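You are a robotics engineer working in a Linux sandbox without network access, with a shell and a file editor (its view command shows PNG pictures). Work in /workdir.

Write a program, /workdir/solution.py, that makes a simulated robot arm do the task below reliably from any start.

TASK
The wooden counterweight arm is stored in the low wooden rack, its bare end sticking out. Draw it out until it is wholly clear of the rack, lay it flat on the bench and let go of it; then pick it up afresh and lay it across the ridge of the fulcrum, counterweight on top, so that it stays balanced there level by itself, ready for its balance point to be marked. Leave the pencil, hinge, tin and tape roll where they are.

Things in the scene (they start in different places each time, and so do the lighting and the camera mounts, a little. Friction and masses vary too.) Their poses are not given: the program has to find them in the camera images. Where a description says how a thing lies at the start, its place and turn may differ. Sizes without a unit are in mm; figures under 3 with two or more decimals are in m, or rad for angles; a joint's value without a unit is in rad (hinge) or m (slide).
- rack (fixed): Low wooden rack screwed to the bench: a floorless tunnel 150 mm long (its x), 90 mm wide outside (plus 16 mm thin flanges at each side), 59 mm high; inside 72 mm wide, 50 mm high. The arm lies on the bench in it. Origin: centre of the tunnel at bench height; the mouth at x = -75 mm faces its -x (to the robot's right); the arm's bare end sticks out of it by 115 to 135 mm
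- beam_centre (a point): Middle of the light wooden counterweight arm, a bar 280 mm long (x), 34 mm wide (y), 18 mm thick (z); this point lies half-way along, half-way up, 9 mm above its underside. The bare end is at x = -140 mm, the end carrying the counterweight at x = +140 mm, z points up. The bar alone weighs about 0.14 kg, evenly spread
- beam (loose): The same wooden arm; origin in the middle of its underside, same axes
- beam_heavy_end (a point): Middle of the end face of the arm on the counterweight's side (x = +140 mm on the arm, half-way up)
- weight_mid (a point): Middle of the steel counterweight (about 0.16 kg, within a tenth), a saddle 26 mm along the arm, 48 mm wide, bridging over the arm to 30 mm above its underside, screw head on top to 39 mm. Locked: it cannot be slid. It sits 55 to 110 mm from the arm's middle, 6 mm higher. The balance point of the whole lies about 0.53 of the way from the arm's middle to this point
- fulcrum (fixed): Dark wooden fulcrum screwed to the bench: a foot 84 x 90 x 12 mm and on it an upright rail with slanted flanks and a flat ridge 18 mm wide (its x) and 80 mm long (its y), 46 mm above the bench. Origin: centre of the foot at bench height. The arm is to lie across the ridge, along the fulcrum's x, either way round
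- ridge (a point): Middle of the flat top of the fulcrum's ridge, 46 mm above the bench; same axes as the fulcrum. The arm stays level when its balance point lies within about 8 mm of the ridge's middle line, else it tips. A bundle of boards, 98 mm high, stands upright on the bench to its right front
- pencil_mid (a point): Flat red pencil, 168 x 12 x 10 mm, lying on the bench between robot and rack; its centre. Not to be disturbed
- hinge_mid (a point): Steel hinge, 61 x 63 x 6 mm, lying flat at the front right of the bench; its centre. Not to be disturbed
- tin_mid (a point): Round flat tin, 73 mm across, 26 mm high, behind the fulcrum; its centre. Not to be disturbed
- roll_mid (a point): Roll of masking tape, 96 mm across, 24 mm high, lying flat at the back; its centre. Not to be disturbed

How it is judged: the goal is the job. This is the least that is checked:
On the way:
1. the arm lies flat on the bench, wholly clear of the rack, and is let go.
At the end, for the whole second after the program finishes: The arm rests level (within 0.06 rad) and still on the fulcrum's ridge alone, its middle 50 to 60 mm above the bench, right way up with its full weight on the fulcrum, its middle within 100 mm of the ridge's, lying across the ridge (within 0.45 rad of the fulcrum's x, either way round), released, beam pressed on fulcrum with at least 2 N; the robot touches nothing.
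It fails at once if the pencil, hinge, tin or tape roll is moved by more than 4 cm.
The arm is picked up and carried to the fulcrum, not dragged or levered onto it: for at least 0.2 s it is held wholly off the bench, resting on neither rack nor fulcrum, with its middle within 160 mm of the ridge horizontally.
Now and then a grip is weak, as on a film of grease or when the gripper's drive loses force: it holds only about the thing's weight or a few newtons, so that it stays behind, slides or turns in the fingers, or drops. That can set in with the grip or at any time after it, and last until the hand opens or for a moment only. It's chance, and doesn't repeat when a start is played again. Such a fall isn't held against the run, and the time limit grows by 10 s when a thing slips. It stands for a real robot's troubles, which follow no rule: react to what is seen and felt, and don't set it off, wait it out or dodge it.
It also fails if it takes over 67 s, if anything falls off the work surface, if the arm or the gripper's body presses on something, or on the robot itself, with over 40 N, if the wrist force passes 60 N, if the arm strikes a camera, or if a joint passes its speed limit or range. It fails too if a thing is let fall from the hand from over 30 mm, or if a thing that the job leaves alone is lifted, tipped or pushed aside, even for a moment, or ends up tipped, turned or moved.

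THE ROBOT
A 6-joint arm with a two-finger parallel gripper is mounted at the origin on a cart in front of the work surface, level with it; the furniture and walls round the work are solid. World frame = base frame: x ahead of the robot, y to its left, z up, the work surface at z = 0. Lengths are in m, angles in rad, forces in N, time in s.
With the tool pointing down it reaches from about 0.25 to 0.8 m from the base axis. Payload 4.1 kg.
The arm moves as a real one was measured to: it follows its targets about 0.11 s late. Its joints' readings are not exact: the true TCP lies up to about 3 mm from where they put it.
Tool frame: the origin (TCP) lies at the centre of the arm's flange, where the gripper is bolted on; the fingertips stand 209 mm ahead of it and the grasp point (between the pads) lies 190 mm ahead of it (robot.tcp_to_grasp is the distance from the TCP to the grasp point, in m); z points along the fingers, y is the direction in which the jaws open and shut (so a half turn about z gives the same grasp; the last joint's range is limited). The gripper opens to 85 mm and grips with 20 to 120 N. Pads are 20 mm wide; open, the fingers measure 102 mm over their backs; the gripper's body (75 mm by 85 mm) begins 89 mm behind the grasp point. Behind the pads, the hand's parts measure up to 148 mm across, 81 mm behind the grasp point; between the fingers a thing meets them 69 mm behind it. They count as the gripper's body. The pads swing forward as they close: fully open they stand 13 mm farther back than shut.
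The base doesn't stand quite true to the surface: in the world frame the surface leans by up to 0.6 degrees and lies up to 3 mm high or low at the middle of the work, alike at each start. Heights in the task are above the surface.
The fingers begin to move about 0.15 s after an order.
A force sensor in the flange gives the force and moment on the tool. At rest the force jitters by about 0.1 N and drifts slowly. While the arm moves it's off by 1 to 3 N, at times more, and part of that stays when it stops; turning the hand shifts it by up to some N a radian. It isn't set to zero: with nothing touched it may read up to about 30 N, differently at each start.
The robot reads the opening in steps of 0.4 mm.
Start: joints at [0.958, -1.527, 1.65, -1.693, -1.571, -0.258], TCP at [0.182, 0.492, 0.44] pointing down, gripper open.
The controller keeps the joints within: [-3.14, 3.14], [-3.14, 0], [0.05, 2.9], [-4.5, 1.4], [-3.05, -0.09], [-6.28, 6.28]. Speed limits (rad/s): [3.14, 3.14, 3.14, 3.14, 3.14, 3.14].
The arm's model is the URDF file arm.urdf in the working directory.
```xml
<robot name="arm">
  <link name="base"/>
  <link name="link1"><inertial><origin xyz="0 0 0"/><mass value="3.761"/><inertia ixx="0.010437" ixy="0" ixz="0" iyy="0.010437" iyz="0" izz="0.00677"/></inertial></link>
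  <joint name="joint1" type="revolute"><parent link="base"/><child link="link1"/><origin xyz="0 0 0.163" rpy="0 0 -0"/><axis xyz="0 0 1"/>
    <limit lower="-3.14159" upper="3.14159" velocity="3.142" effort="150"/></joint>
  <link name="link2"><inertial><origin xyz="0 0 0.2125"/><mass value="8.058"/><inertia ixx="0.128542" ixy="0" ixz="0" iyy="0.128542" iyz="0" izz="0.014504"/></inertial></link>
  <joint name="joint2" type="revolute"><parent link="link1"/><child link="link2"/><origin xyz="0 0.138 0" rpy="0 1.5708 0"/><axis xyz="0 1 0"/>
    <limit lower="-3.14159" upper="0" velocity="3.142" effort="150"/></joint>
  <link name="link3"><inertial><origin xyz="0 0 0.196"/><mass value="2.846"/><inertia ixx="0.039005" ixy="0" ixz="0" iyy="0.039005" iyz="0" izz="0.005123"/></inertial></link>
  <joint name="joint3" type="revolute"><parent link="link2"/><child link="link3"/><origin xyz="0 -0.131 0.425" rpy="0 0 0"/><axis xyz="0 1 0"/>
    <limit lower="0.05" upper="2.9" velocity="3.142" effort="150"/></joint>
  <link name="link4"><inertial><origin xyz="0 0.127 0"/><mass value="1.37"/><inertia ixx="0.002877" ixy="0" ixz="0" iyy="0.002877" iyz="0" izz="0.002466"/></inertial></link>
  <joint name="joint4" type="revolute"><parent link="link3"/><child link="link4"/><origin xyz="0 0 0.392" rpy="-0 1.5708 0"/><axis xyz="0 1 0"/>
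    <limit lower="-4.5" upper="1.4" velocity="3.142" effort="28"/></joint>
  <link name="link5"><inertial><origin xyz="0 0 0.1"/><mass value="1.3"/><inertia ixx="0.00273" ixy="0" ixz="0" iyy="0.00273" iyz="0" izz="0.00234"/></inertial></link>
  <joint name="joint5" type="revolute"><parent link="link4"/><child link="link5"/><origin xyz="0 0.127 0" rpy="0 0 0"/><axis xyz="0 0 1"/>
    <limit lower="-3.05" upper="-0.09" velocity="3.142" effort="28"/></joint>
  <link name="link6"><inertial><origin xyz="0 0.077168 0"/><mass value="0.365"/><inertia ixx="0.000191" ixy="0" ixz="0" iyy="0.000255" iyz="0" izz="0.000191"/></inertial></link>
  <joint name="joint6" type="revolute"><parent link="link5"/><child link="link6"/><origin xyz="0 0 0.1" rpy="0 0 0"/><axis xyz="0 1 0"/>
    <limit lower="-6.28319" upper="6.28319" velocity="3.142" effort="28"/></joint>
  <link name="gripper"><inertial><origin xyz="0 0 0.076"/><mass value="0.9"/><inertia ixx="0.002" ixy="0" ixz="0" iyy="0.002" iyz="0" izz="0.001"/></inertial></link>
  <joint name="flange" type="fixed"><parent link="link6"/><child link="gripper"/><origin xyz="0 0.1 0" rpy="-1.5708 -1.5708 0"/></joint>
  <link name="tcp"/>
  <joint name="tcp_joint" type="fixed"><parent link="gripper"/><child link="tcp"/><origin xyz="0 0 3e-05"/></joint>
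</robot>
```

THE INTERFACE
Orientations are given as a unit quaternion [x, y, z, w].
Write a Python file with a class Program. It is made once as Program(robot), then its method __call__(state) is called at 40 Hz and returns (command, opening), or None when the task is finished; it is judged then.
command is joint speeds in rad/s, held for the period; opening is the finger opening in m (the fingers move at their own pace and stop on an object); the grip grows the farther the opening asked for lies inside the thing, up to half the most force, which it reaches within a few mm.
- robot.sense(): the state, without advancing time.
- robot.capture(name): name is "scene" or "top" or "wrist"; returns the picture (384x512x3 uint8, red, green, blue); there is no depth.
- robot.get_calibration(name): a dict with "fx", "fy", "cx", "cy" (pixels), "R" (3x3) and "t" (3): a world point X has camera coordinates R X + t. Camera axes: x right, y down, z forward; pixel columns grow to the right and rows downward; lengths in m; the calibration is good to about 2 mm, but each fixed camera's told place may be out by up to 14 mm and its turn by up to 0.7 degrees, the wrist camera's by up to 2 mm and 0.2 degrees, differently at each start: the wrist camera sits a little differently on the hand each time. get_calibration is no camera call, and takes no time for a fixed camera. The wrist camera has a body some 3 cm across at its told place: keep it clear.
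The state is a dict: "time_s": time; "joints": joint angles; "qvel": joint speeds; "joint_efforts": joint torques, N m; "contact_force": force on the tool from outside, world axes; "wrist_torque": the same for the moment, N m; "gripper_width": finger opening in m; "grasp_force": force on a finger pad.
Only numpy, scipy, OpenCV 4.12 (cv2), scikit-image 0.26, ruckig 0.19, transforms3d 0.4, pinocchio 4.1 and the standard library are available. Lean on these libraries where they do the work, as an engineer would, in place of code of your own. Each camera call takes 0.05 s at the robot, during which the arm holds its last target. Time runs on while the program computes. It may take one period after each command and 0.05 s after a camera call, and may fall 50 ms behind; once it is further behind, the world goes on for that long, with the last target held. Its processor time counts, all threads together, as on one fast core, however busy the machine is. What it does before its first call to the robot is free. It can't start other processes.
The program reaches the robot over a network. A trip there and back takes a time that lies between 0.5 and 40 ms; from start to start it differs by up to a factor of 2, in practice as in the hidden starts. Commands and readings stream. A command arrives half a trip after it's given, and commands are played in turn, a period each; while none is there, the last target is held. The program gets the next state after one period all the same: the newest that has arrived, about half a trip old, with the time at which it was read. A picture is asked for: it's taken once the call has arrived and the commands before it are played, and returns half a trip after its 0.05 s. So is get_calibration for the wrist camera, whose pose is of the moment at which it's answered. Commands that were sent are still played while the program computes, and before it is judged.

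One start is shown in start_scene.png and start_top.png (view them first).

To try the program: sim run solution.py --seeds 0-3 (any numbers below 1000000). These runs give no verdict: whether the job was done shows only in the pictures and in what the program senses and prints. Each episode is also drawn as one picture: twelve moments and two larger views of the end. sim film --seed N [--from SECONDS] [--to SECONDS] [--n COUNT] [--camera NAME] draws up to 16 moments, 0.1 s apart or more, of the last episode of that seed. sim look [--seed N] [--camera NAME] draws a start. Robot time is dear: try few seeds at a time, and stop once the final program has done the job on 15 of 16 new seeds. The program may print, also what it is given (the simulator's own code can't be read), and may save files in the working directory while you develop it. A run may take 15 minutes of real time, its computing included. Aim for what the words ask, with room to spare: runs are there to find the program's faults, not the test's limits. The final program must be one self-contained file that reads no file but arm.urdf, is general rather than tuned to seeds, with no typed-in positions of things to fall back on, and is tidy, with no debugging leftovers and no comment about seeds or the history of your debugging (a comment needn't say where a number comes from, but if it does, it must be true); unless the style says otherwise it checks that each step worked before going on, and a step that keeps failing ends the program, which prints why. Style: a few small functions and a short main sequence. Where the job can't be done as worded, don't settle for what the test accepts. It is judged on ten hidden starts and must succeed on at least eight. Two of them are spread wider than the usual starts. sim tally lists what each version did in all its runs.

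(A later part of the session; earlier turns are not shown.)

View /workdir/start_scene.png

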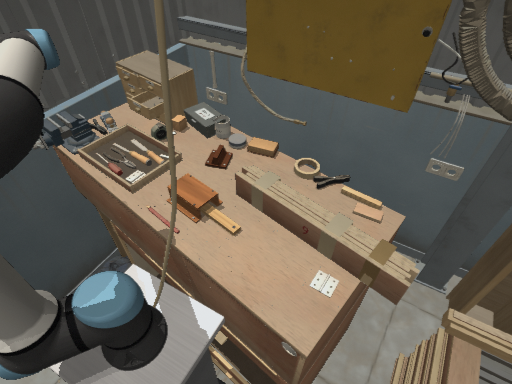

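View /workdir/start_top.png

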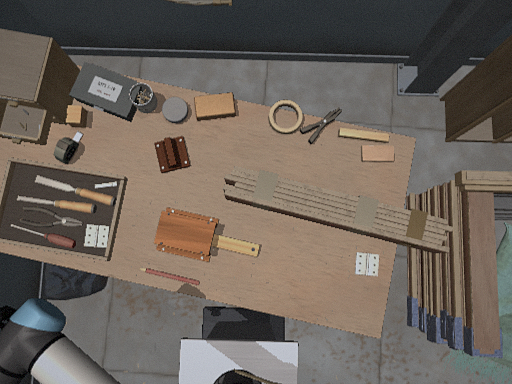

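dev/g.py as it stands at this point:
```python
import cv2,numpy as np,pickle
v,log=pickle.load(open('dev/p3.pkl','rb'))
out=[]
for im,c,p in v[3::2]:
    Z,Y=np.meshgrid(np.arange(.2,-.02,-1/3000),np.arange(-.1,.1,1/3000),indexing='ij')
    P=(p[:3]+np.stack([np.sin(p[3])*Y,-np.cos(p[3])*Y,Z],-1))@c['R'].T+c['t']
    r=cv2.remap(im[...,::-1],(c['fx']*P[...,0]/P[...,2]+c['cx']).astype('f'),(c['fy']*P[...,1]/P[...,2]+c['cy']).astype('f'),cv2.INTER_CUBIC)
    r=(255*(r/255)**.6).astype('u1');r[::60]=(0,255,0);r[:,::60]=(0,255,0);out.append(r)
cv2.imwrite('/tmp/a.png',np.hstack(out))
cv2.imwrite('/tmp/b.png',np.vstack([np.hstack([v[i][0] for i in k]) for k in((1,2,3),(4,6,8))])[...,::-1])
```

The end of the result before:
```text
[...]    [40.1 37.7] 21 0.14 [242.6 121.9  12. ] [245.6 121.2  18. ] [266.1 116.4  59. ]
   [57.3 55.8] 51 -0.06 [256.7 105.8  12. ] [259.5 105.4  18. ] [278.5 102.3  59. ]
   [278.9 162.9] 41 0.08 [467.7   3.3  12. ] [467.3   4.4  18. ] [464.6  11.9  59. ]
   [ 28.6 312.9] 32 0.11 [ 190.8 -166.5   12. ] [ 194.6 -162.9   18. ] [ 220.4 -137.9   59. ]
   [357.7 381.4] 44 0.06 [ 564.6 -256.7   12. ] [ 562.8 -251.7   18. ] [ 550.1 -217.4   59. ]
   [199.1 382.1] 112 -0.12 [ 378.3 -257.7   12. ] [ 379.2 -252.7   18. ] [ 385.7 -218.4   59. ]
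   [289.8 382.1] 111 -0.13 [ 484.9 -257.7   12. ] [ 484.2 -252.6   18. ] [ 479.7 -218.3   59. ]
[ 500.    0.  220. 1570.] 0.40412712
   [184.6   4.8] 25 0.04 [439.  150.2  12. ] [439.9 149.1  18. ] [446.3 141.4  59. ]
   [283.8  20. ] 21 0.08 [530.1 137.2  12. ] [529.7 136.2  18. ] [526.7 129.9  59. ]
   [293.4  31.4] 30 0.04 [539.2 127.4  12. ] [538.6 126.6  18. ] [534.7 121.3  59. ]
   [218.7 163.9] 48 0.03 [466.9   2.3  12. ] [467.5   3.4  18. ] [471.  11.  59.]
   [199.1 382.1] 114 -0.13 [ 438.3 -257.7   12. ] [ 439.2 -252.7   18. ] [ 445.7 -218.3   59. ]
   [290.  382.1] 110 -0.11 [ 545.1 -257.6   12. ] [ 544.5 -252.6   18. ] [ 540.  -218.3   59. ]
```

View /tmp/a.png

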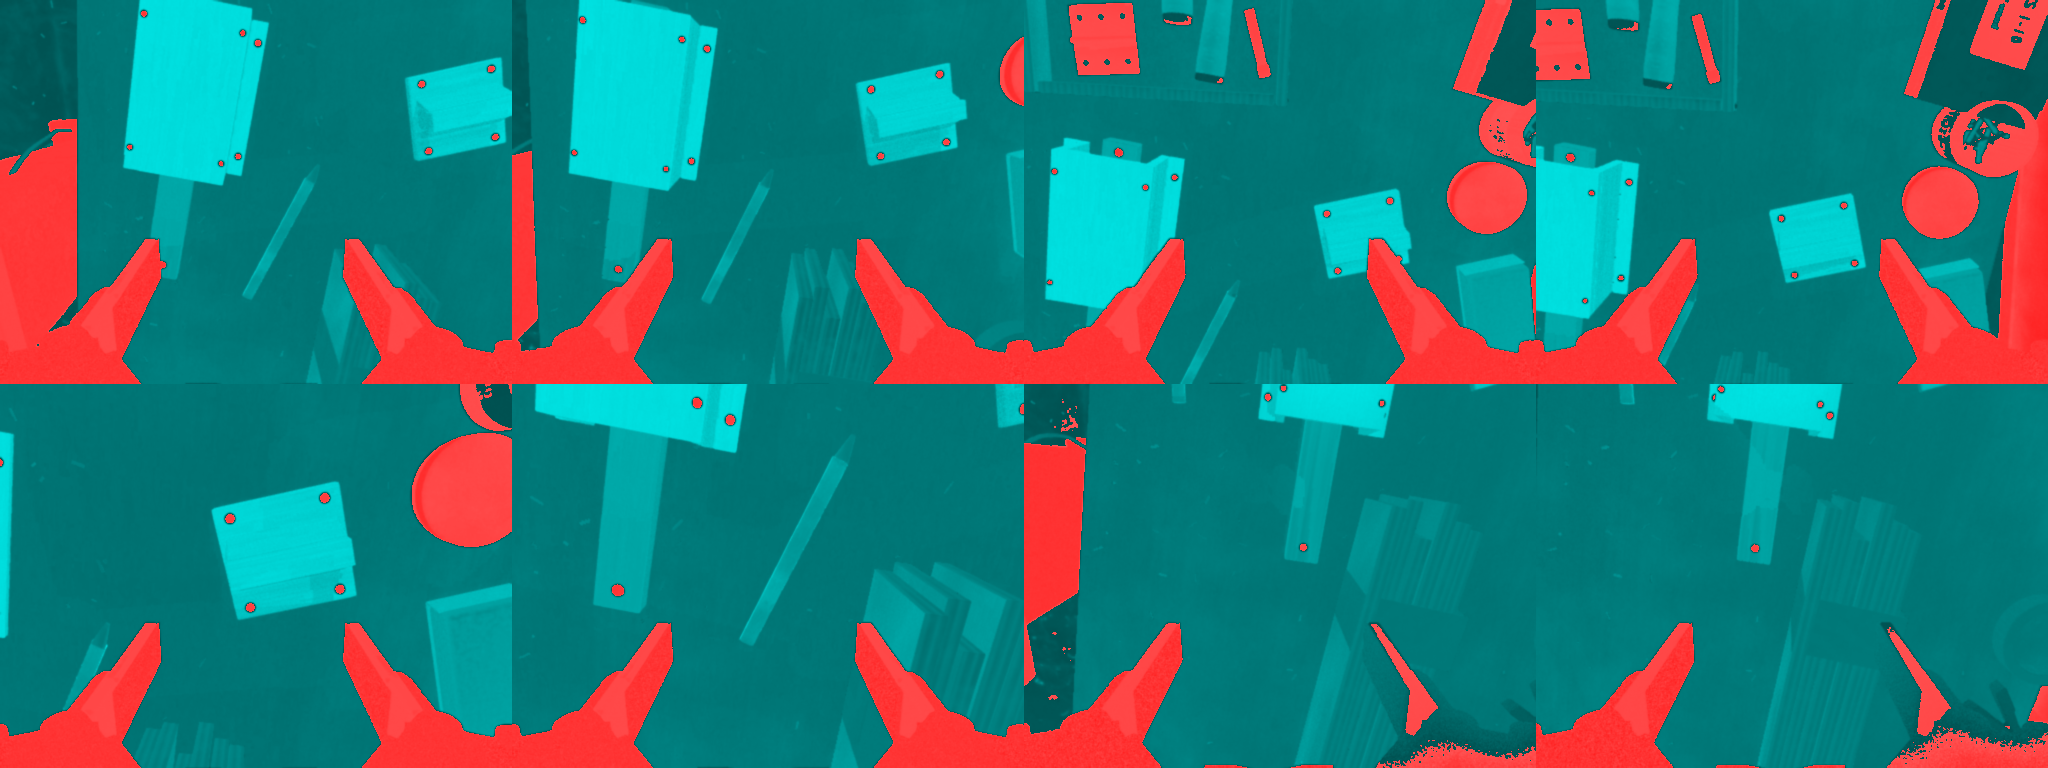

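```bash
cd /workdir; cat > solution.py <<'E'
"""Draw the counterweight arm out of its rack, lay it down, and balance it on the fulcrum.

The top camera finds the rack and the fulcrum roughly, by their red wood. Pairs of wrist
pictures then give the grey marks on the wood (screws, a dot near each end of the arm, the
counterweight) and the tall obstacles in 3D. Frames are pin.SE3 with z up and x along the
arm; the hand's frame lies between the fingertips. Steps are generators of commands.
"""
from itertools import product

import cv2
import numpy as np
import pinocchio as pin
import ruckig
from scipy.interpolate import PchipInterpolator
from scipy.spatial.distance import cdist
from skimage.measure import label, regionprops

DT = 0.025
TIPS_TO_TCP = pin.SE3(pin.rpy.rpyToMatrix(np.pi, 0, 0), np.array([0, 0, 0.209]))
WIDE, AJAR, SHUT = 0.085, 0.050, 0.015      # finger openings
GRIP_Z = 0.001                              # hand frame above the arm's underside
CARRY_Z, VIEW_Z, BASELINE = 0.12, 0.24, 0.06
HALF_LENGTH, HALF_WIDTH, THICKNESS, DOT_X = 0.140, 0.017, 0.018, 0.125
BALANCE_SHARE = 0.53
MOUTH_X, RIDGE_Z = -0.075, 0.046
RACK_SCREWS = np.array(list(product((-0.055, 0.055), (-0.0405, 0.0405), [0.059])))
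FULCRUM_SCREWS = np.array(list(product((-0.033, 0.033), (-0.033, 0.033), [0.012])))
RACK_WALLS = np.array(list(product(np.linspace(-0.075, 0.075, 31),
                                   (-0.045, -0.036, 0.036, 0.045), [0.059])))
TRIES = 4


class Failure(Exception):
    """A step that cannot be completed."""


# Geometry

def frame(x=0.0, y=0.0, z=0.0, pitch=0.0, yaw=0.0):
    return pin.SE3(pin.rpy.rpyToMatrix(0, pitch, yaw), np.array([x, y, z], float))


def coordinates(pose):
    return np.r_[pose.translation, pin.rpy.matrixToRpy(pose.rotation)[1:]]


def level(pose, z):
    """The pose laid level at height z."""
    return frame(*pose.translation[:2], z, yaw=coordinates(pose)[4])


def transform(pose, points):
    return np.asarray(points) @ pose.rotation.T + pose.translation


def clearance(hand, grip_x, points):
    """Horizontal gap between obstacle tops and the hand holding the arm at grip_x."""
    boxes = [(-grip_x, HALF_LENGTH, HALF_WIDTH, 0),     # bar: middle, half sizes, underside
             (0.083 - grip_x, 0.041, 0.024, 0),         # wherever the counterweight may sit
             (0, 0.014, 0.034, 0),                      # fingers
             (0, 0.025, 0.059, 0.07)]                   # finger links
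    x, y, z = transform(hand.inverse(), points).T
    return min(np.maximum(abs(x - mid) - dx, abs(y) - dy)[z > low].min(initial=1.0)
               for mid, dx, dy, low in boxes)


def roomiest(nominal, grip_x, max_shift, walls, obstacles):
    """(crowding, pose): the nominal hand pose, shifted and turned a little to gain room."""
    near = [p[np.linalg.norm(p - nominal.translation, axis=1) < 0.25] for p in obstacles]
    options = []
    for shift, turn in product(np.linspace(-max_shift, max_shift, 17), np.linspace(-0.15, 0.15, 11)):
        hand = nominal * frame(y=shift, yaw=turn)
        cost = 4 * max(0, 1 - clearance(hand, grip_x, walls) / 0.008) ** 2
        cost += sum(np.clip(1 - clearance(hand, grip_x, p) / 0.02, 0, 1.5) ** 2 for p in near)
        options.append((cost + 50 * shift ** 2 + 2 * turn ** 2, hand))
    return min(options, key=lambda option: option[0])


def gap_to_rack(arm, rack):
    """How far the heavy end lies outside the rack's mouth."""
    return MOUTH_X - transform(rack.inverse() * arm, [HALF_LENGTH, 0, 0])[0]


# Vision

def camera_matrix(cal):
    return np.array([[cal["fx"], 0, cal["cx"]], [0, cal["fy"], cal["cy"]], [0, 0, 1]])


def projection(cal):
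    return camera_matrix(cal) @ np.c_[cal["R"], cal["t"]]


def redness(image, other_channel):
    """Log ratio of red to another channel, which shadows hardly change."""
    logs = np.log(cv2.GaussianBlur(image.astype(np.float32), (0, 0), 0.7) + 4)
    return logs[..., 0] - logs[..., other_channel]


def morph(mask, operation, size):
    return cv2.morphologyEx(mask.astype(np.uint8), operation, np.ones((size, size), np.uint8)) > 0


def overview(image, cal):
    """Rough rack and fulcrum poses and the points of low clutter, from the top camera."""
    x, y = np.mgrid[0.2:0.8:0.002, -0.5:0.5:0.002]
    grid = np.dstack([x, y, np.full_like(x, 0.02)])
    pixels = cv2.perspectiveTransform(grid, projection(cal)).astype(np.float32)
    red = cv2.remap(redness(image, 1), pixels, None, cv2.INTER_LINEAR)
    red -= np.median(red)
    wood = morph(morph(red > 0.13, cv2.MORPH_CLOSE, 3), cv2.MORPH_OPEN, 13)
    blobs = [b for b in regionprops(label(wood), red) if b.area > 600]
    if len(blobs) < 2:
        raise Failure("the top camera does not show the rack and the fulcrum")
    *others, rack = sorted(blobs, key=lambda b: b.area)
    fulcrum = max(others, key=lambda b: b.intensity_mean * b.axis_minor_length / b.axis_major_length)
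    rack_pose = frame(*grid[tuple(rack.coords.T)].mean(0)[:2], yaw=rack.orientation % np.pi)
    # The fulcrum's screws form a square: its x is taken as the side that runs most nearly left.
    fulcrum_pose = frame(*grid[tuple(fulcrum.coords.T)].mean(0)[:2], yaw=np.pi / 2)
    clutter = grid[::2, ::2][morph(abs(red) > 0.11, cv2.MORPH_OPEN, 3)[::2, ::2]]
    along, across, _ = abs(transform(rack_pose.inverse(), clutter)).T
    own = (along < 0.10) & (across < 0.075) | (along < 0.23) & (across < 0.04)
    return rack_pose, fulcrum_pose, clutter[~own]


def grey_mask(image):
    red = redness(image, 2)
    return red < np.median(red[:230]) - 0.22


def find_marks(pair):
    """Rows (x, y, z, diameter) of the grey blobs that both wrist pictures show."""
    blobs = []
    for image, _ in pair:
        _, _, stats, centres = cv2.connectedComponentsWithStats(grey_mask(image).astype(np.uint8))
        blobs.append([(c, area) for c, area in zip(centres, stats[:, 4]) if 8 < area < 5000])
    cal, marks = pair[0][1], []
    for (a, area_a), (b, area_b) in product(*blobs):
        if abs(a[1] - b[1]) < 2 and 35 < a[0] - b[0] < 95 and 0.6 < area_a / area_b < 1.7:
            point = cv2.triangulatePoints(projection(cal), projection(pair[1][1]), a, b)[:, 0]
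            point = point[:3] / point[3]
            scale = (cal["R"] @ point + cal["t"])[2] / cal["fx"]
            marks.append([*point, scale * np.sqrt(2 * (area_a + area_b) / np.pi)])
    return np.reshape(marks, (-1, 4))


def find_tall(pair):
    """Points of whatever stands higher than the ridge, by stereo matching."""
    (left, cal), (right, _) = pair
    matcher = cv2.StereoSGBM_create(44, 48, 7, P1=600, P2=4000, disp12MaxDiff=1,
                                    uniquenessRatio=10, speckleWindowSize=200, speckleRange=1)
    padded = [np.pad(image, ((0, 0), (92, 0), (0, 0))) for image in (left, right)]
    disparity = matcher.compute(*padded)[:, 92:] / 16
    v, u = np.indices(disparity.shape)
    fingers = (v > 225) & (np.maximum(u - cal["cx"], cal["cx"] - u + disparity) > 80)
    valid = morph((disparity >= 44) & (u > disparity + 8) & ~fingers, cv2.MORPH_OPEN, 5)
    rays = np.c_[u[valid], v[valid], np.ones(valid.sum())] @ np.linalg.inv(camera_matrix(cal)).T
    points = (rays * cal["fx"] * BASELINE / disparity[valid, None] - cal["t"]) @ cal["R"]
    points = points[(points[:, 2] > RIDGE_Z + 0.005) & (points[:, 2] < CARRY_Z)]
    cells, counts = np.unique(np.round(points / 0.005), axis=0, return_counts=True)
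    return cells[counts >= 10] * 0.005


def fit_screws(marks, screws, guess):
    """The pose near the guess that puts a pattern of screws on the marks, or None."""
    seen = marks[(abs(marks[:, 2] - screws[0, 2]) < 0.015) & (marks[:, 3] < 0.014), :2]
    for mark, turn in product(seen, np.linspace(-0.7, 0.7, 15)):
        pattern = transform(guess * frame(yaw=turn), screws)[:, :2]
        distances = cdist(pattern - pattern[0] + mark, seen)
        found = seen[distances.argmin(1)]
        if distances.min(1).max() < 0.009 and np.linalg.norm(found.mean(0) - pattern.mean(0)) < 0.06:
            return frame(*found.mean(0), yaw=np.angle(np.vdot(screws[:, :2] @ [1, 1j], found @ [1, 1j])))
    return None


def arm_through(bare_dot, other):
    """The arm's pose from the dot at its bare end and another point on its top's centre line."""
    dx, dy, dz = other - bare_dot
    top = frame(*bare_dot, -np.arctan2(dz, np.hypot(dx, dy)), np.arctan2(dy, dx))
    arm = top * frame(x=DOT_X, z=-THICKNESS)
    on_bench = max(bare_dot[2], other[2]) < THICKNESS + 0.009
    return level(arm, 0) if on_bench else arm


def find_stored_arm(marks, rack):
    """The pose of the arm while its heavy end is hidden in the rack, or None."""
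    x, y, z = transform(rack.inverse(), marks[:, :3]).T
    dots = marks[(x < MOUTH_X) & (x > MOUTH_X - 0.3) & (abs(y) < 0.055)
                 & (abs(z - THICKNESS) < 0.009) & (abs(marks[:, 3] - 0.01) < 0.004), :3]
    if len(dots) != 1:
        return None
    far_x = transform(rack.inverse(), dots[0])[0] + 2 * DOT_X
    return arm_through(dots[0], transform(rack, [far_x, 0, THICKNESS]))


def find_arm(marks):
    """(pose, x of the balance point) of the arm lying in the open, or None."""
    dots = marks[abs(marks[:, 3] - 0.01) < 0.004, :3]
    weights = marks[abs(marks[:, 3] - 0.043) < 0.010, :3]
    for weight, bare in product(weights, dots):
        if not 0.048 < np.linalg.norm(weight - bare) - DOT_X < 0.117:
            continue
        arm = arm_through(bare, weight - [0, 0, 0.01])
        misses = np.linalg.norm(dots - transform(arm, [DOT_X, 0, THICKNESS]), axis=1)
        if misses.min() < 0.012:
            arm = arm_through(bare, dots[misses.argmin()])
        weight_x = transform(arm.inverse(), weight)[0]
        if misses.min() < 0.012 or weight_x > 0.098:    # so far out, the weight hides the dot
            return arm, BALANCE_SHARE * weight_x
    return None


class Program:
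    def __init__(self, robot):
        cv2.setNumThreads(1)
        self.model = pin.buildModelFromUrdf("arm.urdf")
        self.data = self.model.createData()
        self.tcp = self.model.getFrameId("tcp")
        self.robot = robot
        self.state = robot.sense()
        self.joints = np.array(self.state["joints"])
        self.hand = self.tcp_pose(self.joints) * TIPS_TO_TCP.inverse()
        self.opening = WIDE
        self.steps = self.main()

    def __call__(self, state):
        self.state = state
        try:
            return next(self.steps, None)
        except Failure as why:
            print("Stopped:", why)
            return None

    # Motion

    def tcp_pose(self, joints):
        pin.framesForwardKinematics(self.model, self.data, joints)
        return self.data.oMf[self.tcp].copy()

    def command(self, hand):
        """The command that brings the hand's target to this pose in one period."""
        joints = self.joints.copy()
        for _ in range(3):
            error = pin.log(self.tcp_pose(joints).actInv(hand * TIPS_TO_TCP)).vector
            joints += np.linalg.solve(pin.computeFrameJacobian(self.model, self.data, joints, self.tcp), error)
        speeds = (joints - self.joints) / DT
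        if abs(speeds).max() > 2.9:
            raise Failure("a pose is out of reach")
        self.joints, self.hand = joints, hand
        return speeds, self.opening

    def wait(self, seconds):
        for _ in range(round(seconds / DT)):
            yield self.command(self.hand)

    def move(self, *poses, speed=0.4, until=lambda: False):
        """Move smoothly through the poses; returns False if `until` cut it short."""
        knots = np.array([coordinates(pose) for pose in (self.hand, *poses)])
        knots[:, 4] = np.unwrap(knots[:, 4])
        legs = np.linalg.norm(np.diff(knots, axis=0) * [1, 1, 1, 0.3, 0.2], axis=1) + 1e-6
        path = PchipInterpolator(np.r_[0, np.cumsum(legs)], knots)
        limits, profile = ruckig.InputParameter(1), ruckig.Trajectory(1)
        limits.current_position, limits.target_position = [0], [legs.sum()]
        limits.max_velocity, limits.max_acceleration, limits.max_jerk = [speed], [1.5], [15]
        ruckig.Ruckig(1).calculate(limits, profile)
        for t in np.arange(DT, profile.duration + DT, DT):
            if until():
                return False
            yield self.command(frame(*path(profile.at_time(t)[0][0])))
        return True

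    def pushed(self, newtons):
        """A test for the force on the hand having changed by this much from now."""
        rest = np.array(self.state["contact_force"])
        return lambda: np.linalg.norm(self.state["contact_force"] - rest) > newtons

    def empty(self):
        return self.state["gripper_width"] < 2 * HALF_WIDTH - 0.005

    # Steps

    def look(self, pose, z=VIEW_Z):
        """Take two wrist pictures side by side, with the camera above the pose."""
        pair = []
        self.opening = WIDE
        sides = [level(pose, z) * frame(x=-0.075, y=y) for y in (BASELINE / 2, -BASELINE / 2)]
        for side in sides:
            yield from self.move(side)
            yield from self.wait(0.25)
            pair.append((self.robot.capture("wrist"), self.robot.get_calibration("wrist")))
        return pair

    def search(self, name, guess, find):
        """Look around the guess until `find` makes sense of the marks: (result, pictures)."""
        for x, z in (0, VIEW_Z), (-0.08, VIEW_Z + 0.06), (0.08, VIEW_Z + 0.06):
            pair = yield from self.look(guess * frame(x=x), z)
            found = find(find_marks(pair))
            if found is not None:
                return found, pair
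        raise Failure(f"the wrist camera cannot find the {name}")

    def grasp(self, arm, grip_x):
        """Close on the arm at grip_x; returns whether it is gripped."""
        grip = arm * frame(x=grip_x, z=GRIP_Z)
        self.opening = AJAR
        yield from self.move(grip * frame(z=CARRY_Z))
        blocked = self.pushed(10)
        if not ((yield from self.move(grip * frame(z=0.02), until=blocked))
                and (yield from self.move(grip, speed=0.04, until=blocked))):
            return False
        self.opening = SHUT
        yield from self.wait(0.6)
        return not self.empty()

    def set_down(self, hand, margin):
        """Lower the held arm, slowly over the last `margin`, until it is felt to rest."""
        yield from self.move(frame(z=margin) * hand, speed=0.2, until=self.pushed(10))
        yield from self.wait(0.25)
        yield from self.move(frame(z=-0.006) * hand, speed=0.004, until=self.pushed(4))
        touching = self.tcp_pose(np.array(self.state["joints"])) * TIPS_TO_TCP.inverse()
        yield from self.move(level(self.hand, touching.translation[2]))

    def release(self):
        self.opening = AJAR
        yield from self.wait(0.5)
        yield from self.move(self.hand * frame(z=CARRY_Z))

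    def survey_fulcrum(self, guess):
        """The ridge's pose for each way round that may be needed, and what stands near it.

        Each is measured with the hand turned as it will be, so that camera errors cancel.
        """
        ridges, tall = [], np.empty((0, 3))
        for _ in range(2):
            fulcrum, pair = yield from self.search(
                "fulcrum", guess * frame(x=0.02), lambda marks: fit_screws(marks, FULCRUM_SCREWS, guess))
            ridges.append(level(fulcrum, RIDGE_Z))
            tall = np.vstack([tall, find_tall(pair)])
            if clearance(ridges[-1], BALANCE_SHARE * 0.110, tall) > 0.025:
                break
            guess = fulcrum * frame(yaw=np.pi)
            yield from self.move(level(fulcrum, VIEW_Z) * frame(yaw=-np.pi / 2))
        return ridges, tall

    def draw_out(self, arm, rack, obstacles):
        """Pull the arm out of the rack, steering round the obstacles, and lay it down."""
        gap = gap_to_rack(arm, rack)
        grip_x = min(0, HALF_LENGTH + gap - 0.028)
        start = transform(rack.inverse() * arm, [grip_x, 0, 0])[0]
        walls = transform(rack, RACK_WALLS)
        path = [roomiest(rack * frame(x=start - pull, z=GRIP_Z + 0.003), grip_x, 0.032, walls, obstacles)[1]
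                for pull in np.arange(0.03 - gap, 0.008, -0.02)[::-1]]
        if (yield from self.grasp(arm, grip_x)):
            yield from self.move(frame(z=0.003) * self.hand)
            yield from self.wait(0.15)
            jammed = self.pushed(15)
            yield from self.move(*path, speed=0.1, until=lambda: jammed() or self.empty())
            if not self.empty():
                yield from self.set_down(level(self.hand, GRIP_Z), 0.003)
        yield from self.release()
        return self.hand * frame(x=-grip_x)

    def carry(self, arm, grip_x, goal):
        """Pick the arm up at grip_x and lay it down with the hand at the goal, unless it slips."""
        if (yield from self.grasp(arm, grip_x)):
            self.robot.capture("wrist")
            height = max(CARRY_Z, self.hand.translation[2] + 0.03)
            yield from self.move(frame(z=0.015) * self.hand)
            yield from self.wait(0.15)
            self.robot.capture("wrist")
            for pose in level(self.hand, height), level(goal, height), frame(z=0.02) * goal:
                yield from self.move(pose, until=self.empty)
            self.robot.capture("wrist")
            if not self.empty():
                yield from self.set_down(goal, 0.005)
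        yield from self.release()
        return self.hand * frame(x=-grip_x)

    def main(self):
        rough, fulcrum, clutter = overview(self.robot.capture("top"), self.robot.get_calibration("top"))
        ridges, tall = yield from self.survey_fulcrum(fulcrum)
        rack, pair = yield from self.search(
            "rack", rough * frame(x=0.02), lambda marks: fit_screws(marks, RACK_SCREWS, rough))
        clutter += rack.translation - rough.translation
        arm, pair = yield from self.search("arm", rack * frame(x=-0.18), lambda marks: find_stored_arm(marks, rack))
        boards = find_tall(pair)
        boards = boards[boards[:, 2] > 0.075]

        for _ in range(TRIES):
            guess = yield from self.draw_out(arm, rack, [boards, clutter])
            _, pair = yield from self.search("arm", rack * frame(x=-0.17), lambda marks: find_arm(marks) or find_stored_arm(marks, rack))
            marks = find_marks(pair)
            arm, balance_x = find_arm(marks) or (find_stored_arm(marks, rack), None)
            if balance_x and gap_to_rack(arm, rack) > 0.018:
                break
        else:
            raise Failure("the arm does not come clear of the rack")

        for _ in range(TRIES):
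            grip_x = min(balance_x, balance_x / BALANCE_SHARE - 0.031)
            _, goal = min((roomiest(ridge * frame(x=grip_x - balance_x, z=GRIP_Z), grip_x, 0.016,
                                    transform(rack, RACK_WALLS), [tall]) for ridge in ridges), key=lambda option: option[0])
            guess = yield from self.carry(arm, grip_x, goal)
            (arm, balance_x), _ = yield from self.search("arm", guess * frame(x=0.09), find_arm)
            off = transform(ridges[0].inverse() * arm, [balance_x, 0, 0])
            print("off", off, coordinates(arm))
            if np.all(abs(off) < [0.015, 0.03, 0.008]) and abs(coordinates(arm)[3]) < 0.05:
                print("The arm is balanced on the ridge.")
                return
        raise Failure("the arm does not stay balanced on the ridge")
E
cat > dev/wrap.py <<'E'

import pickle, hashlib, time
np.set_printoptions(precision=4,suppress=True,linewidth=160)
class _R:
    def __init__(s,r): s.r=r; s.v=[]
    def sense(s): return s.r.sense()
    def capture(s,n):
        im=s.r.capture(n); s.v.append([im,None]); return im
    def get_calibration(s,n):
        c=s.r.get_calibration(n); s.v[-1][1]=c; return c
def _f(x):
    if isinstance(x,pin.SE3): return coordinates(x)
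    if isinstance(x,tuple): return [_f(y) for y in x]
    if isinstance(x,(float,np.floating)): return round(float(x),4)
    if isinstance(x,(str,bool,np.bool_,type(None))): return x
    return '.'
_P=Program
class Program(_P):
    def __init__(s,r): s.log=[]; super().__init__(_R(r))
    def __call__(s,st):
        s.log.append(np.r_[st['time_s'],coordinates(s.hand),st['contact_force'],st['wrist_torque'],st['gripper_width'],st['grasp_force'],s.opening])
        o=None
        try:
            o=super().__call__(st); return o
        finally:
            if o is None or len(s.log)==2400:
                k=hashlib.md5(np.round(s.robot.v[0][1]['t'],4).tobytes()).hexdigest()[:5]; print('log',k)
                pickle.dump((s.robot.v,np.array(s.log)),open(f'dev/log/{k}.pkl','wb'))
def _t(n):
    g=getattr(_P,n)
    def f(s,*a,**k):
        r=yield from g(s,*a,**k)
        print(round(s.state['time_s'],1),n,a[0] if n=='search' else '',_f(r),'z',_f(s.hand.translation[2]),'w',_f(s.state['gripper_width']),round(s.state['grasp_force'])); return r
    setattr(Program,n,f)
for n in('search','grasp','set_down','carry','slipped'):
    if hasattr(_P,n):_t(n)
E
mkdir -p dev/log; cat > dev/go <<'E'
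cd /workdir; cat solution.py dev/wrap.py $2 > dev/logged.py; sim run dev/logged.py --seeds $1
E
chmod +x dev/go; dev/go 0-1
```

```text
seed 0: ran (43.58 s, 0.4 s of it while the program computed)
  peaks (forces smoothed over 0.04 s; joint_speed as a share of its limit): {'wrist_N': 21.37, 'joint_speed': 0.67}
  printed:
    3.0 search fulcrum [array([ 0.6152,  0.1498,  0.    , -0.    ,  1.5769]), '.'] z 0.24 w 0.0849 0
    6.5 search fulcrum [array([ 0.6159,  0.1527,  0.    ,  0.    , -1.5657]), '.'] z 0.24 w 0.0849 0
    10.3 search rack [array([ 0.4391,  0.1799,  0.    , -0.    ,  1.307 ]), '.'] z 0.24 w 0.0849 0
    12.3 search arm [array([ 0.4233,  0.1301,  0.    , -0.    ,  1.2894]), '.'] z 0.24 w 0.0849 0
    15.4 grasp  True z 0.001 w 0.0301 59
    19.1 set_down  None z 0.001 w 0.0297 60
    22.1 search arm [[array([ 0.3739, -0.0569,  0.    , -0.    ,  1.3338]), 0.045], '.'] z 0.24 w 0.0849 0
    24.7 grasp  True z 0.001 w 0.0297 60
    26.5 carry  [ 0.3739 -0.0569  0.136  -0.      1.3338] z 0.136 w 0.0502 0
    28.2 search arm [[array([ 0.402 , -0.0636,  0.    , -0.    ,  1.2153]), 0.045], '.'] z 0.24 w 0.0849 0
    off [-0.1701  0.1986 -0.046 ] [ 0.402  -0.0636  0.     -0.      1.2153]
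    30.9 grasp  True z 0.001 w 0.0301 59
    35.6 set_down  None z 0.0511 w 0.0297 61
    36.8 carry  [ 0.6223  0.1977  0.1711  0.     -1.5357] z 0.1711 w 0.0502 0
    Stopped: the wrist camera cannot find the arm
    log 62f15
seed 1: ran (30.28 s, 0.34 s of it while the program computed)
  peaks (forces smoothed over 0.04 s; joint_speed as a share of its limit): {'wrist_N': 18.01, 'joint_speed': 0.37}
  printed:
    2.9 search fulcrum [array([ 0.6583,  0.1977,  0.    , -0.    ,  1.825 ]), '.'] z 0.24 w 0.0849 0
    5.0 search rack [array([ 0.4959,  0.1897,  0.    , -0.    ,  1.4292]), '.'] z 0.24 w 0.0849 0
    8.9 search arm [array([ 0.4851,  0.1286,  0.    , -0.    ,  1.4127]), '.'] z 0.3 w 0.0849 0
    12.2 grasp  True z 0.001 w 0.0301 60
    16.0 set_down  None z 0.0018 w 0.0313 42
    18.9 search arm [[array([ 0.4305, -0.0497,  0.    , -0.    ,  1.3697]), 0.0452], '.'] z 0.24 w 0.0849 0
    21.6 grasp  True z 0.001 w 0.0297 60
    26.1 set_down  None z 0.0489 w 0.0297 60
    27.3 carry  [ 0.6697  0.154   0.1689 -0.      1.825 ] z 0.1689 w 0.0502 0
    28.9 search arm [[array([ 0.6677,  0.1528,  0.0447, -0.0067,  1.8273]), 0.046], '.'] z 0.24 w 0.0849 0
    off [ 0.0002  0.0023 -0.001 ] [ 0.6677  0.1528  0.0447 -0.0067  1.8273]
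    The arm is balanced on the ridge.
    log 062ce
seed 0 drawn, picture: /workdir/pics/film_6_0.png
seed 1 drawn, picture: /workdir/pics/film_6_1.png
2 run
```

```bash
cd /workdir; cat > dev/show.py <<'E'
import cv2,numpy as np,pickle,sys
sys.path.insert(0,'.');import solution as S
np.set_printoptions(precision=4,suppress=True,linewidth=170,threshold=100000)
v,log=pickle.load(open(f'dev/log/{sys.argv[1]}.pkl','rb'));k=int(sys.argv[2])
a=[]
for i,(im,c) in list(enumerate(v))[k:k+16]:
    o=im[...,::-1].copy();cv2.drawContours(o,cv2.findContours(S.grey_mask(im).astype('u1'),1,1)[0],-1,(0,255,0),1);cv2.putText(o,str(i),(5,20),0,.7,(255,255,255),2);a.append(o)
a+=[a[0]*0]*(-len(a)%4)
cv2.imwrite('/tmp/a.png',np.vstack([np.hstack(a[i:i+4]) for i in range(0,len(a),4)]))
if len(sys.argv)>3:print(log[(log[:,0]>float(sys.argv[3]))&(log[:,0]<float(sys.argv[4]))][::2])
E
python3 dev/show.py 62f15 9 24 26
```

View /tmp/a.png

View /workdir/pics/film_6_0.png

```text
[[ 24.0083   0.3845  -0.0131   0.0014  -0.       1.3338   5.4798  13.1391 -21.5514   0.346   -0.3746  -0.1542   0.0502   0.       0.05  ]
 [ 24.0583   0.3845  -0.0131   0.001   -0.       1.3338   5.8199  13.1154 -22.963    0.3455  -0.3958  -0.1379   0.0502   0.       0.05  ]
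 [ 24.1083   0.3845  -0.0131   0.001   -0.       1.3338   6.0878  13.6635 -21.7187   0.3742  -0.3829  -0.1393   0.0502   0.       0.015 ]
 [ 24.1583   0.3845  -0.0131   0.001   -0.       1.3338   6.132   13.3427 -21.1699   0.3494  -0.3744  -0.1352   0.0502   0.       0.015 ]
 [ 24.2083   0.3845  -0.0131   0.001   -0.       1.3338   6.2199  13.172  -21.4096   0.3512  -0.3933  -0.1343   0.0502   0.       0.015 ]
 [ 24.2583   0.3845  -0.0131   0.001   -0.       1.3338   6.5686  13.0556 -21.5372   0.3553  -0.3752  -0.1291   0.0475   0.       0.015 ]
 [ 24.3083   0.3845  -0.0131   0.001   -0.       1.3338   6.2374  12.867  -21.4513   0.3775  -0.3895  -0.1488   0.0401   0.       0.015 ]
 [ 24.3583   0.3845  -0.0131   0.001   -0.       1.3338  -2.4157  15.3605   1.6741   0.9771   1.8416  -0.1444   0.0328  14.8647   0.015 ]
 [ 24.4083   0.3845  -0.0131   0.001   -0.       1.3338   2.602   14.5858  -5.3117   0.8204   0.6864  -0.2427   0.0301  58.5206   0.015 ]
 [ 24.4583   0.3845  -0.0131   0.001   -0.       1.3338   2.9924  14.0195  -5.0133   0.7598   0.6175  -0.2318   0.0301  58.5488   0.015 ]
 [ 24.5083   0.3845  -0.0131   0.001   -0.       1.3338   3.0487  13.9767  -4.8854   0.7728   0.6159  -0.2556   0.0301  58.5383   0.015 ]
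 [ 24.5583   0.3845  -0.0131   0.001   -0.       1.3338   5.2831  11.9786 -13.6237   0.0619  -0.2669  -0.1487   0.0297  60.2667   0.015 ]
 [ 24.6083   0.3845  -0.0131   0.001   -0.       1.3338   6.6453  13.0832 -13.0866   0.2819  -0.5208  -0.1834   0.0297  60.4448   0.015 ]
 [ 24.6583   0.3845  -0.0131   0.001   -0.       1.3338   6.4457  13.2337 -13.2522   0.2851  -0.5703  -0.1562   0.0297  60.5107   0.015 ]
 [ 24.7583   0.3845  -0.0131   0.001   -0.       1.3338   5.8364  13.2338 -12.9731   0.2971  -0.5142  -0.1548   0.0297  60.4934   0.015 ]
 [ 24.8083   0.3845  -0.0131   0.0021  -0.       1.3338   6.9823  12.6538 -15.9375   0.1953  -0.8491  -0.1677   0.0297  60.2263   0.015 ]
 [ 24.8583   0.3845  -0.0131   0.0054  -0.       1.3338   6.0306  13.215  -24.8133   0.3619  -0.3443  -0.1347   0.0297  59.4805   0.015 ]
 [ 24.9083   0.3845  -0.0131   0.01    -0.       1.3338   5.1223  13.7719 -25.0985   0.3683  -0.348   -0.1277   0.0297  57.9139   0.015 ]
 [ 24.9583   0.3845  -0.0131   0.014   -0.       1.3338   5.4679  13.5581 -25.3458   0.3609  -0.3432  -0.1312   0.0297  54.1283   0.015 ]
 [ 25.0083   0.3845  -0.0131   0.0158  -0.       1.3338   5.2587  12.2811 -24.5077   0.3517  -0.3686  -0.1591   0.029   57.0385   0.015 ]
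 [ 25.0583   0.3845  -0.0131   0.016   -0.       1.3338   5.6781  13.2501 -23.8889   0.3653  -0.3348  -0.1136   0.0286  58.458    0.015 ]
 [ 25.1083   0.3845  -0.0131   0.016   -0.       1.3338 -22.9178  17.6357 -10.7363   0.9969   4.1438  -0.1572   0.0255  15.5353   0.015 ]
 [ 25.1583   0.3845  -0.0131   0.016   -0.       1.3338   5.8924  13.2715 -21.8862   0.3989  -0.3697  -0.1382   0.0158   0.       0.015 ]
 [ 25.2083   0.3845  -0.0131   0.016   -0.       1.3338   5.6954  13.5672 -22.2328   0.3678  -0.3922  -0.1337   0.0151   0.       0.015 ]
 [ 25.3583   0.3845  -0.0131   0.016   -0.       1.3338   5.7538  13.5311 -22.7796   0.3668  -0.381   -0.1319   0.0151   0.       0.05  ]
 [ 25.4083   0.3845  -0.0131   0.016   -0.       1.3338   5.6892  13.7217 -22.6243   0.38    -0.3842  -0.15     0.0151   0.       0.05  ]
 [ 25.4583   0.3845  -0.0131   0.016   -0.       1.3338   5.3131  13.4662 -22.6923   0.3682  -0.3707  -0.1384   0.0151   0.       0.05  ]
 [ 25.5083   0.3845  -0.0131   0.016   -0.       1.3338   5.772   13.326  -22.3121   0.3624  -0.3748  -0.1291   0.0208   0.       0.05  ]
 [ 25.5583   0.3845  -0.0131   0.016   -0.       1.3338   5.5648  13.5973 -22.726    0.3495  -0.3814  -0.1405   0.0286   0.       0.05  ]
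 [ 25.6083   0.3845  -0.0131   0.016   -0.       1.3338   5.826   13.423  -22.4023   0.366   -0.3816  -0.1389   0.0359   0.       0.05  ]
 [ 25.6583   0.3845  -0.0131   0.016   -0.       1.3338   5.758   13.5659 -22.5373   0.3715  -0.358   -0.1143   0.0432   0.       0.05  ]
 [ 25.7083   0.3845  -0.0131   0.016   -0.       1.3338   5.4131  13.3607 -22.504    0.3539  -0.3692  -0.1295   0.0494   0.       0.05  ]
 [ 25.7583   0.3845  -0.0131   0.016   -0.       1.3338   5.7433  13.543  -22.3933   0.3721  -0.3743  -0.1405   0.0498   0.       0.05  ]
 [ 25.8083   0.3845  -0.0131   0.016   -0.       1.3338   5.7219  13.449  -22.3119   0.3542  -0.3667  -0.1349   0.0502   0.       0.05  ]
 [ 25.8583   0.3845  -0.0131   0.0163  -0.       1.3338   5.5449  13.6566 -22.3234   0.3734  -0.3916  -0.1357   0.0502   0.       0.05  ]
 [ 25.9083   0.3845  -0.0131   0.0185  -0.       1.3338   5.7407  13.4632 -22.5415   0.3606  -0.3919  -0.121    0.0502   0.       0.05  ]
 [ 25.9583   0.3845  -0.0131   0.0241  -0.       1.3338   6.0876  12.5803 -22.6867   0.332   -0.3879  -0.1327   0.0502   0.       0.05  ]]
```

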